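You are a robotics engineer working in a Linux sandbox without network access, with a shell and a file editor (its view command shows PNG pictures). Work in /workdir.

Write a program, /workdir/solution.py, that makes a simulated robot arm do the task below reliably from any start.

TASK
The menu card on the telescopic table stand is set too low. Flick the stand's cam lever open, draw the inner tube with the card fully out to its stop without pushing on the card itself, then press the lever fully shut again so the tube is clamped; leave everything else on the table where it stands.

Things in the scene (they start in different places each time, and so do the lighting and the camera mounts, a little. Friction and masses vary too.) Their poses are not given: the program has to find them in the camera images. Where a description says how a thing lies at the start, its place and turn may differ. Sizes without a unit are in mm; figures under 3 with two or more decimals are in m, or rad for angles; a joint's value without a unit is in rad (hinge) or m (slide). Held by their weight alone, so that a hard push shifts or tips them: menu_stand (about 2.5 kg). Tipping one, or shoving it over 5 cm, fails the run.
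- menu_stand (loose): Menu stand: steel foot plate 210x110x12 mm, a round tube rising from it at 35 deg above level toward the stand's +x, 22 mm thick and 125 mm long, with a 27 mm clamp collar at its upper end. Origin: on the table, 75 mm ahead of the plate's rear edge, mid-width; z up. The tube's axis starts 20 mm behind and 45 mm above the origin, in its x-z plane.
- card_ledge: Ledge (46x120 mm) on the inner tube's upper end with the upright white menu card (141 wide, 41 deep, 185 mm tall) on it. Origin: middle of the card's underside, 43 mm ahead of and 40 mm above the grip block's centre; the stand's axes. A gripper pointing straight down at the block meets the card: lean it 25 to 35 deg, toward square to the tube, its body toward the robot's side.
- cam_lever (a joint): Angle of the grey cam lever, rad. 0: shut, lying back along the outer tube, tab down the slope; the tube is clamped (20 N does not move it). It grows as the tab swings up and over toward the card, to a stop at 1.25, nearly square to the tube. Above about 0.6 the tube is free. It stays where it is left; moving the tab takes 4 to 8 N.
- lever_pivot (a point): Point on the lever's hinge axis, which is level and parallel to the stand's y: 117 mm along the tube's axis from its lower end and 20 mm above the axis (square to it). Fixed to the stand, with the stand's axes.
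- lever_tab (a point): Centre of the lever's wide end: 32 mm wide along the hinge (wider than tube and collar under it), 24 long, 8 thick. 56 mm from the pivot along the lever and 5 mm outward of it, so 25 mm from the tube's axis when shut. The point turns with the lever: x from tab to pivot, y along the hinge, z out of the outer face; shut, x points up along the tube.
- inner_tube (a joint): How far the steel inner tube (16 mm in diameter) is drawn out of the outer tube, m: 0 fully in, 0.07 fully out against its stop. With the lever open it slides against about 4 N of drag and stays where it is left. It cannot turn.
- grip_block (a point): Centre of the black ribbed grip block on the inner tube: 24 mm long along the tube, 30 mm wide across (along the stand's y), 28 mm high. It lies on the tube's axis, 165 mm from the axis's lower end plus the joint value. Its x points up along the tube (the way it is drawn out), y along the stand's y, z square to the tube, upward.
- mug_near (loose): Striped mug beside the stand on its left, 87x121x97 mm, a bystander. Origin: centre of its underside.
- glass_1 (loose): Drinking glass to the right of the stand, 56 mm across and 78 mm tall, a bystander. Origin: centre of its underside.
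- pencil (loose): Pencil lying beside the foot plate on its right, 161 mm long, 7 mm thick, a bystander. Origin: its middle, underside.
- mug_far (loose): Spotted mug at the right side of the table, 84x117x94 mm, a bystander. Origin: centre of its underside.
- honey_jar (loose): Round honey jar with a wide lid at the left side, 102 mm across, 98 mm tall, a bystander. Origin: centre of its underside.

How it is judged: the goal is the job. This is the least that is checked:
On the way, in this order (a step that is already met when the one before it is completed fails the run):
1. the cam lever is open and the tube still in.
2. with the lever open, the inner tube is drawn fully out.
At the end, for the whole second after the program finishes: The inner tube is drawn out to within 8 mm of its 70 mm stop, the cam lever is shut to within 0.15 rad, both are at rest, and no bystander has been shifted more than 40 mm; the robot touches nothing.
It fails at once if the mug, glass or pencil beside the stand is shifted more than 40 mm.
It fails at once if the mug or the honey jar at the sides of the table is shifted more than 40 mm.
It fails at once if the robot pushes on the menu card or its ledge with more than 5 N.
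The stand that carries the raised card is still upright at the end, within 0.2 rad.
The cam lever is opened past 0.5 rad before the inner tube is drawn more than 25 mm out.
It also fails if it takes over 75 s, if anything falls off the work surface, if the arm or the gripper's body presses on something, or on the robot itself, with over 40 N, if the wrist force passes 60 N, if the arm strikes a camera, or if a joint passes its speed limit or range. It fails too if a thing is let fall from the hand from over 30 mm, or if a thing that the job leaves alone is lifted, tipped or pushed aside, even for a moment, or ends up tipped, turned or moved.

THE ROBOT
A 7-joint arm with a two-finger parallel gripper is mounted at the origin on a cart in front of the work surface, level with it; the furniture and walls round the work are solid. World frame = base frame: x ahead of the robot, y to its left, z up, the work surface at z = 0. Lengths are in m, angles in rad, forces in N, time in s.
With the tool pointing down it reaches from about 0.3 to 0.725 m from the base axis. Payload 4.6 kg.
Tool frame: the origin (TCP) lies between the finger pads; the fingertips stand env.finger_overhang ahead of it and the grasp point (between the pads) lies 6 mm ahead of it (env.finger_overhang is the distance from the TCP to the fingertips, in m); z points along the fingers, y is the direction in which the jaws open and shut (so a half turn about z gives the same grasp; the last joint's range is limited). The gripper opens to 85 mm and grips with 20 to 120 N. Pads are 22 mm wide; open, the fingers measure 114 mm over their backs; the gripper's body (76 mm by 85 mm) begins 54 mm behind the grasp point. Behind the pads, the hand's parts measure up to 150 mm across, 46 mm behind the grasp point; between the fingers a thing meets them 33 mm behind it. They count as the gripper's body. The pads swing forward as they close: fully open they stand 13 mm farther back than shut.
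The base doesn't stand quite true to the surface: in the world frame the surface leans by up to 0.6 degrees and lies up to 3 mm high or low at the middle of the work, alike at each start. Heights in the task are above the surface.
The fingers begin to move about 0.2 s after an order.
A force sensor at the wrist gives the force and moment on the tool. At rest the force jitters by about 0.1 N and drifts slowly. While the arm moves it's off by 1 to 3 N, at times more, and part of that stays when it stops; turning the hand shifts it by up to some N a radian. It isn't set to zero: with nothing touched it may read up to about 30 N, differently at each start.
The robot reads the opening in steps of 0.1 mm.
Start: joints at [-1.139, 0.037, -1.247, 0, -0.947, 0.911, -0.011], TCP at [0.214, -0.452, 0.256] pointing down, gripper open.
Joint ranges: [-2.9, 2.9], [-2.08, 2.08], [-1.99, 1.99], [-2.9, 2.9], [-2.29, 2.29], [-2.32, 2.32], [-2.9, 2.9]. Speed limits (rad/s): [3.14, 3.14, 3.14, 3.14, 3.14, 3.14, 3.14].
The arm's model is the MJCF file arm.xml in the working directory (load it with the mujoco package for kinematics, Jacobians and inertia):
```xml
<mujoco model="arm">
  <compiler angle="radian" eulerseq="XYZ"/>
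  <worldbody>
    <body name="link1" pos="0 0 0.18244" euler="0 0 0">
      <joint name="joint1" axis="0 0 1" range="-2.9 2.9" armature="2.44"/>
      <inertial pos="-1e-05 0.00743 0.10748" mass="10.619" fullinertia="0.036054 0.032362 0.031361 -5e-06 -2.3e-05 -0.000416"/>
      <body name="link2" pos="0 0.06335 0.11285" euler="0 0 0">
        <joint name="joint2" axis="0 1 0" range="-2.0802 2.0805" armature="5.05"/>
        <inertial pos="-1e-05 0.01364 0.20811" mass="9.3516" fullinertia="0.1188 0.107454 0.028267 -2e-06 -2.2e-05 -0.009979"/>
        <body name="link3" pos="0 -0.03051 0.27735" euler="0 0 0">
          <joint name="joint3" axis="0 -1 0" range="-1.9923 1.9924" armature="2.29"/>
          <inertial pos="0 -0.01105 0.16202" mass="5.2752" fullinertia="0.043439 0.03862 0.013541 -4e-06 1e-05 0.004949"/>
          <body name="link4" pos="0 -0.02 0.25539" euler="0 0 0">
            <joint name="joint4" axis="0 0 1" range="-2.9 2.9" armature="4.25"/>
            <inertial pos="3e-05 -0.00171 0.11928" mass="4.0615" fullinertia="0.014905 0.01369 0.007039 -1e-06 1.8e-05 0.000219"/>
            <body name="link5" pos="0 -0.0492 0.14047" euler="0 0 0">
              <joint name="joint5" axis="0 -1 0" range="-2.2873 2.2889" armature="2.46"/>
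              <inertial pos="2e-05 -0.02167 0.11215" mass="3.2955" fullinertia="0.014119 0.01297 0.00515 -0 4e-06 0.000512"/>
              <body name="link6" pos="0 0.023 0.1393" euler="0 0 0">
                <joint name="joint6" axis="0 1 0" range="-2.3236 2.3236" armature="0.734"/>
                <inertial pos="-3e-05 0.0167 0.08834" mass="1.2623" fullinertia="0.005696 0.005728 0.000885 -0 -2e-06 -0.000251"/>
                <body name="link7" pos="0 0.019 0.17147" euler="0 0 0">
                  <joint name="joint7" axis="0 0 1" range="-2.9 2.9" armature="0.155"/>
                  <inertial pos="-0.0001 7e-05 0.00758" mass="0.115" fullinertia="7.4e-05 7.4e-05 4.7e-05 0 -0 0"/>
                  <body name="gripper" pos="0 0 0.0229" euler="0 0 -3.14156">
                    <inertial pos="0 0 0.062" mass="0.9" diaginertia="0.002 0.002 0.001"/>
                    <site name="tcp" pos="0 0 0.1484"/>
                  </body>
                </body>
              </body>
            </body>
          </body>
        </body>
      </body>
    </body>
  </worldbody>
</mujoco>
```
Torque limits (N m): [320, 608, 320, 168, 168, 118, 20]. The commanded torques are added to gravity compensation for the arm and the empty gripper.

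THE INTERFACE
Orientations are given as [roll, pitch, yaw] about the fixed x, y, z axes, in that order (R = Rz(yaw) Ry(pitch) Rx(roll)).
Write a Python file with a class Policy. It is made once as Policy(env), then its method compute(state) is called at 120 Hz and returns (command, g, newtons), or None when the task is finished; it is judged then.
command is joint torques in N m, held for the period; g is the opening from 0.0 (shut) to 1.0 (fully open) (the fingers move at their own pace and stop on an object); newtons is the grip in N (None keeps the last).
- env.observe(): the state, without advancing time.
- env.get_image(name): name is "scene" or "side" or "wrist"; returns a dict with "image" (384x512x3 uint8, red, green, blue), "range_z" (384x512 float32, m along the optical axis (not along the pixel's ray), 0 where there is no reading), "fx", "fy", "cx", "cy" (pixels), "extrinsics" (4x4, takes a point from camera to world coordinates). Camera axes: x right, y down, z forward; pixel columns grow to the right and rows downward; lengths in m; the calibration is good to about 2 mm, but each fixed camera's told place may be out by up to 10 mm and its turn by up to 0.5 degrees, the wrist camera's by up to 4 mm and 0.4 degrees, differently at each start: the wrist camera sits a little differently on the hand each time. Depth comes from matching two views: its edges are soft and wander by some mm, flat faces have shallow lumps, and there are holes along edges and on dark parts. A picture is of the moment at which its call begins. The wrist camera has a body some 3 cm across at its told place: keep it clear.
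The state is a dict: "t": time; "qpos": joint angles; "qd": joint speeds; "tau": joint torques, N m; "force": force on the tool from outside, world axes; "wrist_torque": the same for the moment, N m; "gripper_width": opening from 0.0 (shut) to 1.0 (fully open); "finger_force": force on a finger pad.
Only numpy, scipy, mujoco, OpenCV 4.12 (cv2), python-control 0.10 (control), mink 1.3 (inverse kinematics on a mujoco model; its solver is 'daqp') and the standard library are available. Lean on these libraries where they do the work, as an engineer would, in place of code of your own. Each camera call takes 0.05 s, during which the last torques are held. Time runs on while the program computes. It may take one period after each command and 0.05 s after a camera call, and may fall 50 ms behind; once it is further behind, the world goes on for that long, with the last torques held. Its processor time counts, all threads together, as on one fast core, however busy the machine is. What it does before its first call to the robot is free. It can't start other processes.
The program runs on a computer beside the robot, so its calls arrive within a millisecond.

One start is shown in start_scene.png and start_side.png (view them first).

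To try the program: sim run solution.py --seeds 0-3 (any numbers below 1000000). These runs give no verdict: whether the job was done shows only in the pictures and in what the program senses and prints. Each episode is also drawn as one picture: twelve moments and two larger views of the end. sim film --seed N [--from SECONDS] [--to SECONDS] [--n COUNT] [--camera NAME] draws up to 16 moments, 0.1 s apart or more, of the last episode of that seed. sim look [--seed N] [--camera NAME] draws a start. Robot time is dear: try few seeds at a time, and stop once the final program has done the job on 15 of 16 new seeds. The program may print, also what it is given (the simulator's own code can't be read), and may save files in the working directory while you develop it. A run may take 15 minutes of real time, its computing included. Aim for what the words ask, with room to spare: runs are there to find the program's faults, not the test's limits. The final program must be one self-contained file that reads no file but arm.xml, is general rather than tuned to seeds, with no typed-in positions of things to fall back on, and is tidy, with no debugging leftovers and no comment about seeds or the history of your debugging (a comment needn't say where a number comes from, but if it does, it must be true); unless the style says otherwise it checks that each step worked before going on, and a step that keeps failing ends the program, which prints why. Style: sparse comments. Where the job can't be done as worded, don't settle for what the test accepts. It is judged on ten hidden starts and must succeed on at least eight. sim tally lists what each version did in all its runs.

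View /workdir/start_scene.png

View /workdir/start_side.png

```bash
cd /workdir; ls -la; cat arm.xml | head -5; sim --help; sim run --help; sim look --help; sim film --help; nproc; python -V
```

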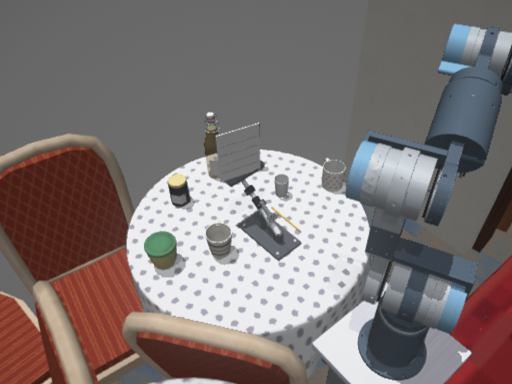

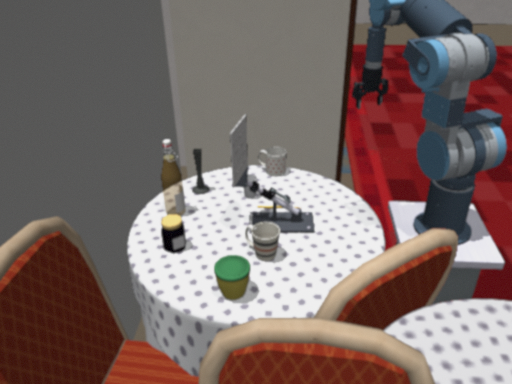

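```text
total 544
drwxr-xr-x  3 agent agent   4096 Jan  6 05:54 .
drwxr-xr-x 23 root  root    4096 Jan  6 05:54 ..
-rw-r--r--  1 agent agent   2422 Jan  1  1970 arm.xml
drwxr-xr-x  2 agent agent   4096 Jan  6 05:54 pics
-rw-r--r--  1 agent agent 259103 Jan  1  1970 start_scene.png
-rw-r--r--  1 agent agent 277821 Jan  1  1970 start_side.png
<mujoco model="arm">
  <compiler angle="radian" eulerseq="XYZ"/>
  <worldbody>
    <body name="link1" pos="0 0 0.18244" euler="0 0 0">
      <joint name="joint1" axis="0 0 1" range="-2.9 2.9" armature="2.44"/>
usage: sim [-h] {run,look,film,tally} ...

positional arguments:
  {run,look,film,tally}

options:
  -h, --help            show this help message and exit
usage: sim run [-h] [--seeds SEEDS] [--film] program

positional arguments:
  program

options:
  -h, --help     show this help message and exit
  --seeds SEEDS
  --film
usage: sim look [-h] [--seed SEED] [--camera CAMERA]

options:
  -h, --help       show this help message and exit
  --seed SEED
  --camera CAMERA
usage: sim film [-h] [--seed SEED] [--from START] [--to STOP] [--n N]
                [--camera CAMERA]

options:
  -h, --help       show this help message and exit
  --seed SEED
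  --from START
  --to STOP
  --n N
  --camera CAMERA
4
Python 3.13.15
```

```bash
cd /workdir; ls pics; for s in 1 2 3; do sim look --seed $s; done; sim look --seed 1 --camera wrist; sim tally; ls pics
```

```text
picture: /workdir/pics/look_1.png
picture: /workdir/pics/look_2.png
picture: /workdir/pics/look_3.png
picture: /workdir/pics/look_4.png
no runs yet
look_1.png
look_2.png
look_3.png
look_4.png
```

View /workdir/pics/look_1.png

View /workdir/pics/look_2.png

View /workdir/pics/look_3.png

View /workdir/pics/look_4.png

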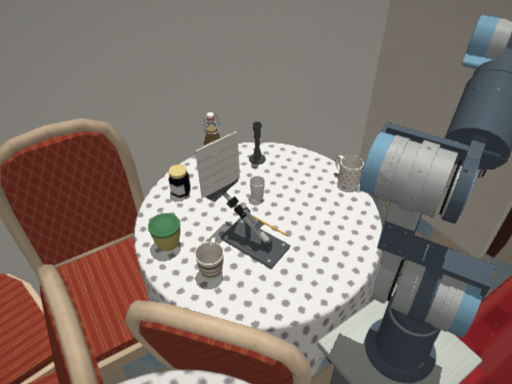

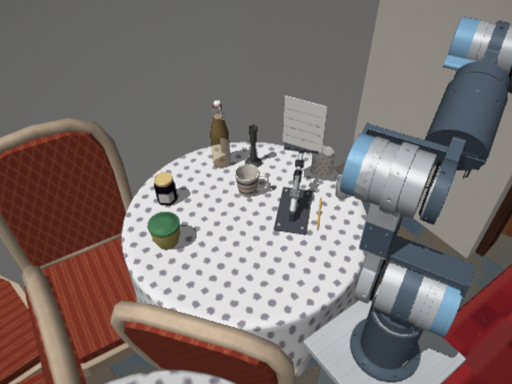

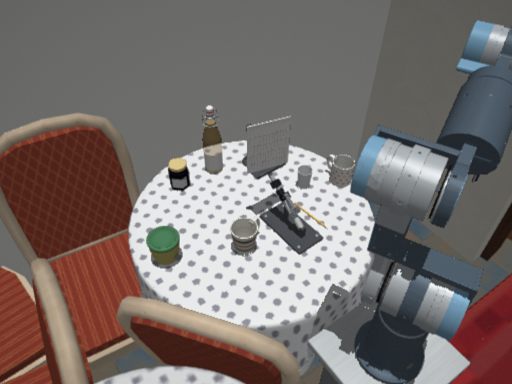

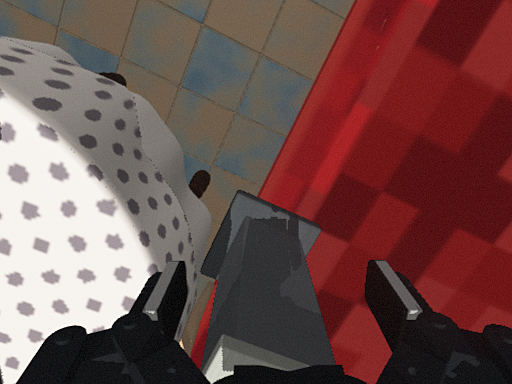

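```bash
cd /workdir; mkdir -p data; cat > probe.py <<'E'
import numpy as np, pickle, time
class Policy:
    def __init__(s, env):
        s.env=env
        d={n:env.get_image(n) for n in ("scene","side","wrist")}
        d['state']=env.observe()
        print(d['state'], env.finger_overhang, [a for a in dir(env) if a[0]!='_'])
        pickle.dump(d,open(f"data/start_{time.time_ns()}.pkl","wb"))
    def compute(s, st): return None
E
time sim run probe.py --seeds 0-5; ls data
```

```text
seed 0: ran (1.45 s)
  peaks (forces smoothed over 0.04 s; joint_speed as a share of its limit): {'wrist_N': 0.02, 'joint_speed': 0.0}
  printed:
    {'t': 0.15, 'qpos': array([-1.13930609e+00,  3.71838080e-02, -1.24721054e+00,  6.12499116e-05,
           -9.47186610e-01,  9.10698493e-01, -1.12965487e-02]), 'qd': array([-0.00256666, -0.00126845,  0.00014275, -0.00143575,  0.00092074,
           -0.00123671,  0.00143142]), 'tau': array([ -0.38049373, -51.00877182,  48.50374912,  -2.57445143,
             5.31046497,   0.13859816,   0.06021098]), 'force': array([  8.99634914,  17.43754792, -29.19422054]), 'wrist_torque': array([ 0.54124777, -0.04966364,  0.15915211]), 'finger_force': 0.0, 'gripper_width': 0.999718969555035} 0.025 ['Unreachable', 'finger_overhang', 'get_image', 'observe']
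seed 1: ran (1.45 s)
  peaks (forces smoothed over 0.04 s; joint_speed as a share of its limit): {'wrist_N': 0.02, 'joint_speed': 0.0}
  printed:
    {'t': 0.15, 'qpos': array([-1.13930272e+00,  3.71773509e-02, -1.24721131e+00,  5.90699411e-05,
           -9.47187222e-01,  9.10693569e-01, -1.12929578e-02]), 'qd': array([-0.00143768, -0.00012071,  0.00079563,  0.00236203, -0.00135692,
            0.00297421,  0.00030685]), 'tau': array([-2.98811207e-01, -5.09146269e+01,  4.84874303e+01, -2.41157619e+00,
            5.27812288e+00,  2.05769586e-02, -1.68708081e-02]), 'force': array([  2.64850202, -16.51693753,  -7.54086448]), 'wrist_torque': array([ 0.03131257,  0.0120041 , -0.00742978]), 'finger_force': 0.0, 'gripper_width': 0.999718969555035} 0.025 ['Unreachable', 'finger_overhang', 'get_image', 'observe']
seed 2: ran (1.45 s)
  peaks (forces smoothed over 0.04 s; joint_speed as a share of its limit): {'wrist_N': 0.02, 'joint_speed': 0.0}
  printed:
    {'t': 0.15, 'qpos': array([-1.13930033e+00,  3.71777771e-02, -1.24721346e+00,  5.63806480e-05,
           -9.47184604e-01,  9.10697654e-01, -1.13041489e-02]), 'qd': array([-0.0004815 ,  0.00067218,  0.00106357,  0.00045573,  0.00018122,
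           -0.00077759,  0.00060203]), 'tau': array([-3.13031996e-01, -5.09950731e+01,  4.84314731e+01, -2.50156426e+00,
            5.30281600e+00,  2.31907608e-02,  8.78290172e-02]), 'force': array([ -0.71361389,  -6.34529508, -24.99857686]), 'wrist_torque': array([ 0.18645948, -0.35723016,  0.09380693]), 'finger_force': 0.0, 'gripper_width': 0.999718969555035} 0.025 ['Unreachable', 'finger_overhang', 'get_image', 'observe']
seed 3: ran (1.45 s)
  peaks (forces smoothed over 0.04 s; joint_speed as a share of its limit): {'wrist_N': 0.02, 'joint_speed': 0.0}
  printed:
    {'t': 0.15, 'qpos': array([-1.13929238e+00,  3.71791501e-02, -1.24720703e+00,  5.86369097e-05,
           -9.47188172e-01,  9.10693692e-01, -1.13015044e-02]), 'qd': array([-2.71542554e-04, -4.12716304e-04,  2.60468856e-03,  1.49521454e-03,
           -5.23916739e-04, -9.41682617e-04,  9.15850768e-05]), 'tau': array([ -0.33058265, -51.08461478,  48.39731363,  -2.54976689,
             5.36209693,   0.10076754,   0.07052074]), 'force': array([ 8.18986968, -0.0863463 ,  0.63951489]), 'wrist_torque': array([-0.01842493, -0.09948373,  0.06721493]), 'finger_force': 0.0, 'gripper_width': 0.999718969555035} 0.025 ['Unreachable', 'finger_overhang', 'get_image', 'observe']
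seed 4: ran (1.45 s)
  peaks (forces smoothed over 0.04 s; joint_speed as a share of its limit): {'wrist_N': 0.02, 'joint_speed': 0.0}
  printed:
    {'t': 0.15, 'qpos': array([-1.13929239e+00,  3.71759117e-02, -1.24720247e+00,  6.40541958e-05,
           -9.47189608e-01,  9.10695869e-01, -1.13046702e-02]), 'qd': array([-0.00129521, -0.00041752,  0.00082861, -0.00052443, -0.00152906,
           -0.00169526, -0.00109185]), 'tau': array([ -0.25772647, -50.94729007,  48.41160244,  -2.40164268,
             5.24766314,   0.07470615,  -0.06608028]), 'force': array([-20.30705886,  -1.70018221,  -6.12347774]), 'wrist_torque': array([-0.08761341,  0.56814557,  0.12454472]), 'finger_force': 0.0, 'gripper_width': 0.999718969555035} 0.025 ['Unreachable', 'finger_overhang', 'get_image', 'observe']
seed 5: ran (1.45 s)
  peaks (forces smoothed over 0.04 s; joint_speed as a share of its limit): {'wrist_N': 0.02, 'joint_speed': 0.0}
  printed:
    {'t': 0.15, 'qpos': array([-1.13929676e+00,  3.71869728e-02, -1.24721033e+00,  5.76279083e-05,
           -9.47188087e-01,  9.10690457e-01, -1.12974368e-02]), 'qd': array([-6.28374437e-04,  1.99878304e-05,  1.36276268e-03, -2.40389426e-03,
            1.48711493e-04, -4.10290873e-04, -1.29297109e-03]), 'tau': array([-3.28407279e-01, -5.09562929e+01,  4.84879774e+01, -2.52160268e+00,
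            5.27167537e+00, -8.77239002e-03,  1.76899769e-03]), 'force': array([  3.94022162, -20.5567032 ,  -3.96579929]), 'wrist_torque': array([-1.39742677, -0.16186806, -0.54863226]), 'finger_force': 0.0, 'gripper_width': 0.999718969555035} 0.025 ['Unreachable', 'finger_overhang', 'get_image', 'observe']
6 run
start_1799215676930748416.pkl
start_1799215677718118703.pkl
start_1799215678106657926.pkl
start_1799215679370055062.pkl
start_1799215690380200298.pkl
start_1799215690806769155.pkl

real	0m25.252s
user	0m0.062s
sys	0m0.013s
```

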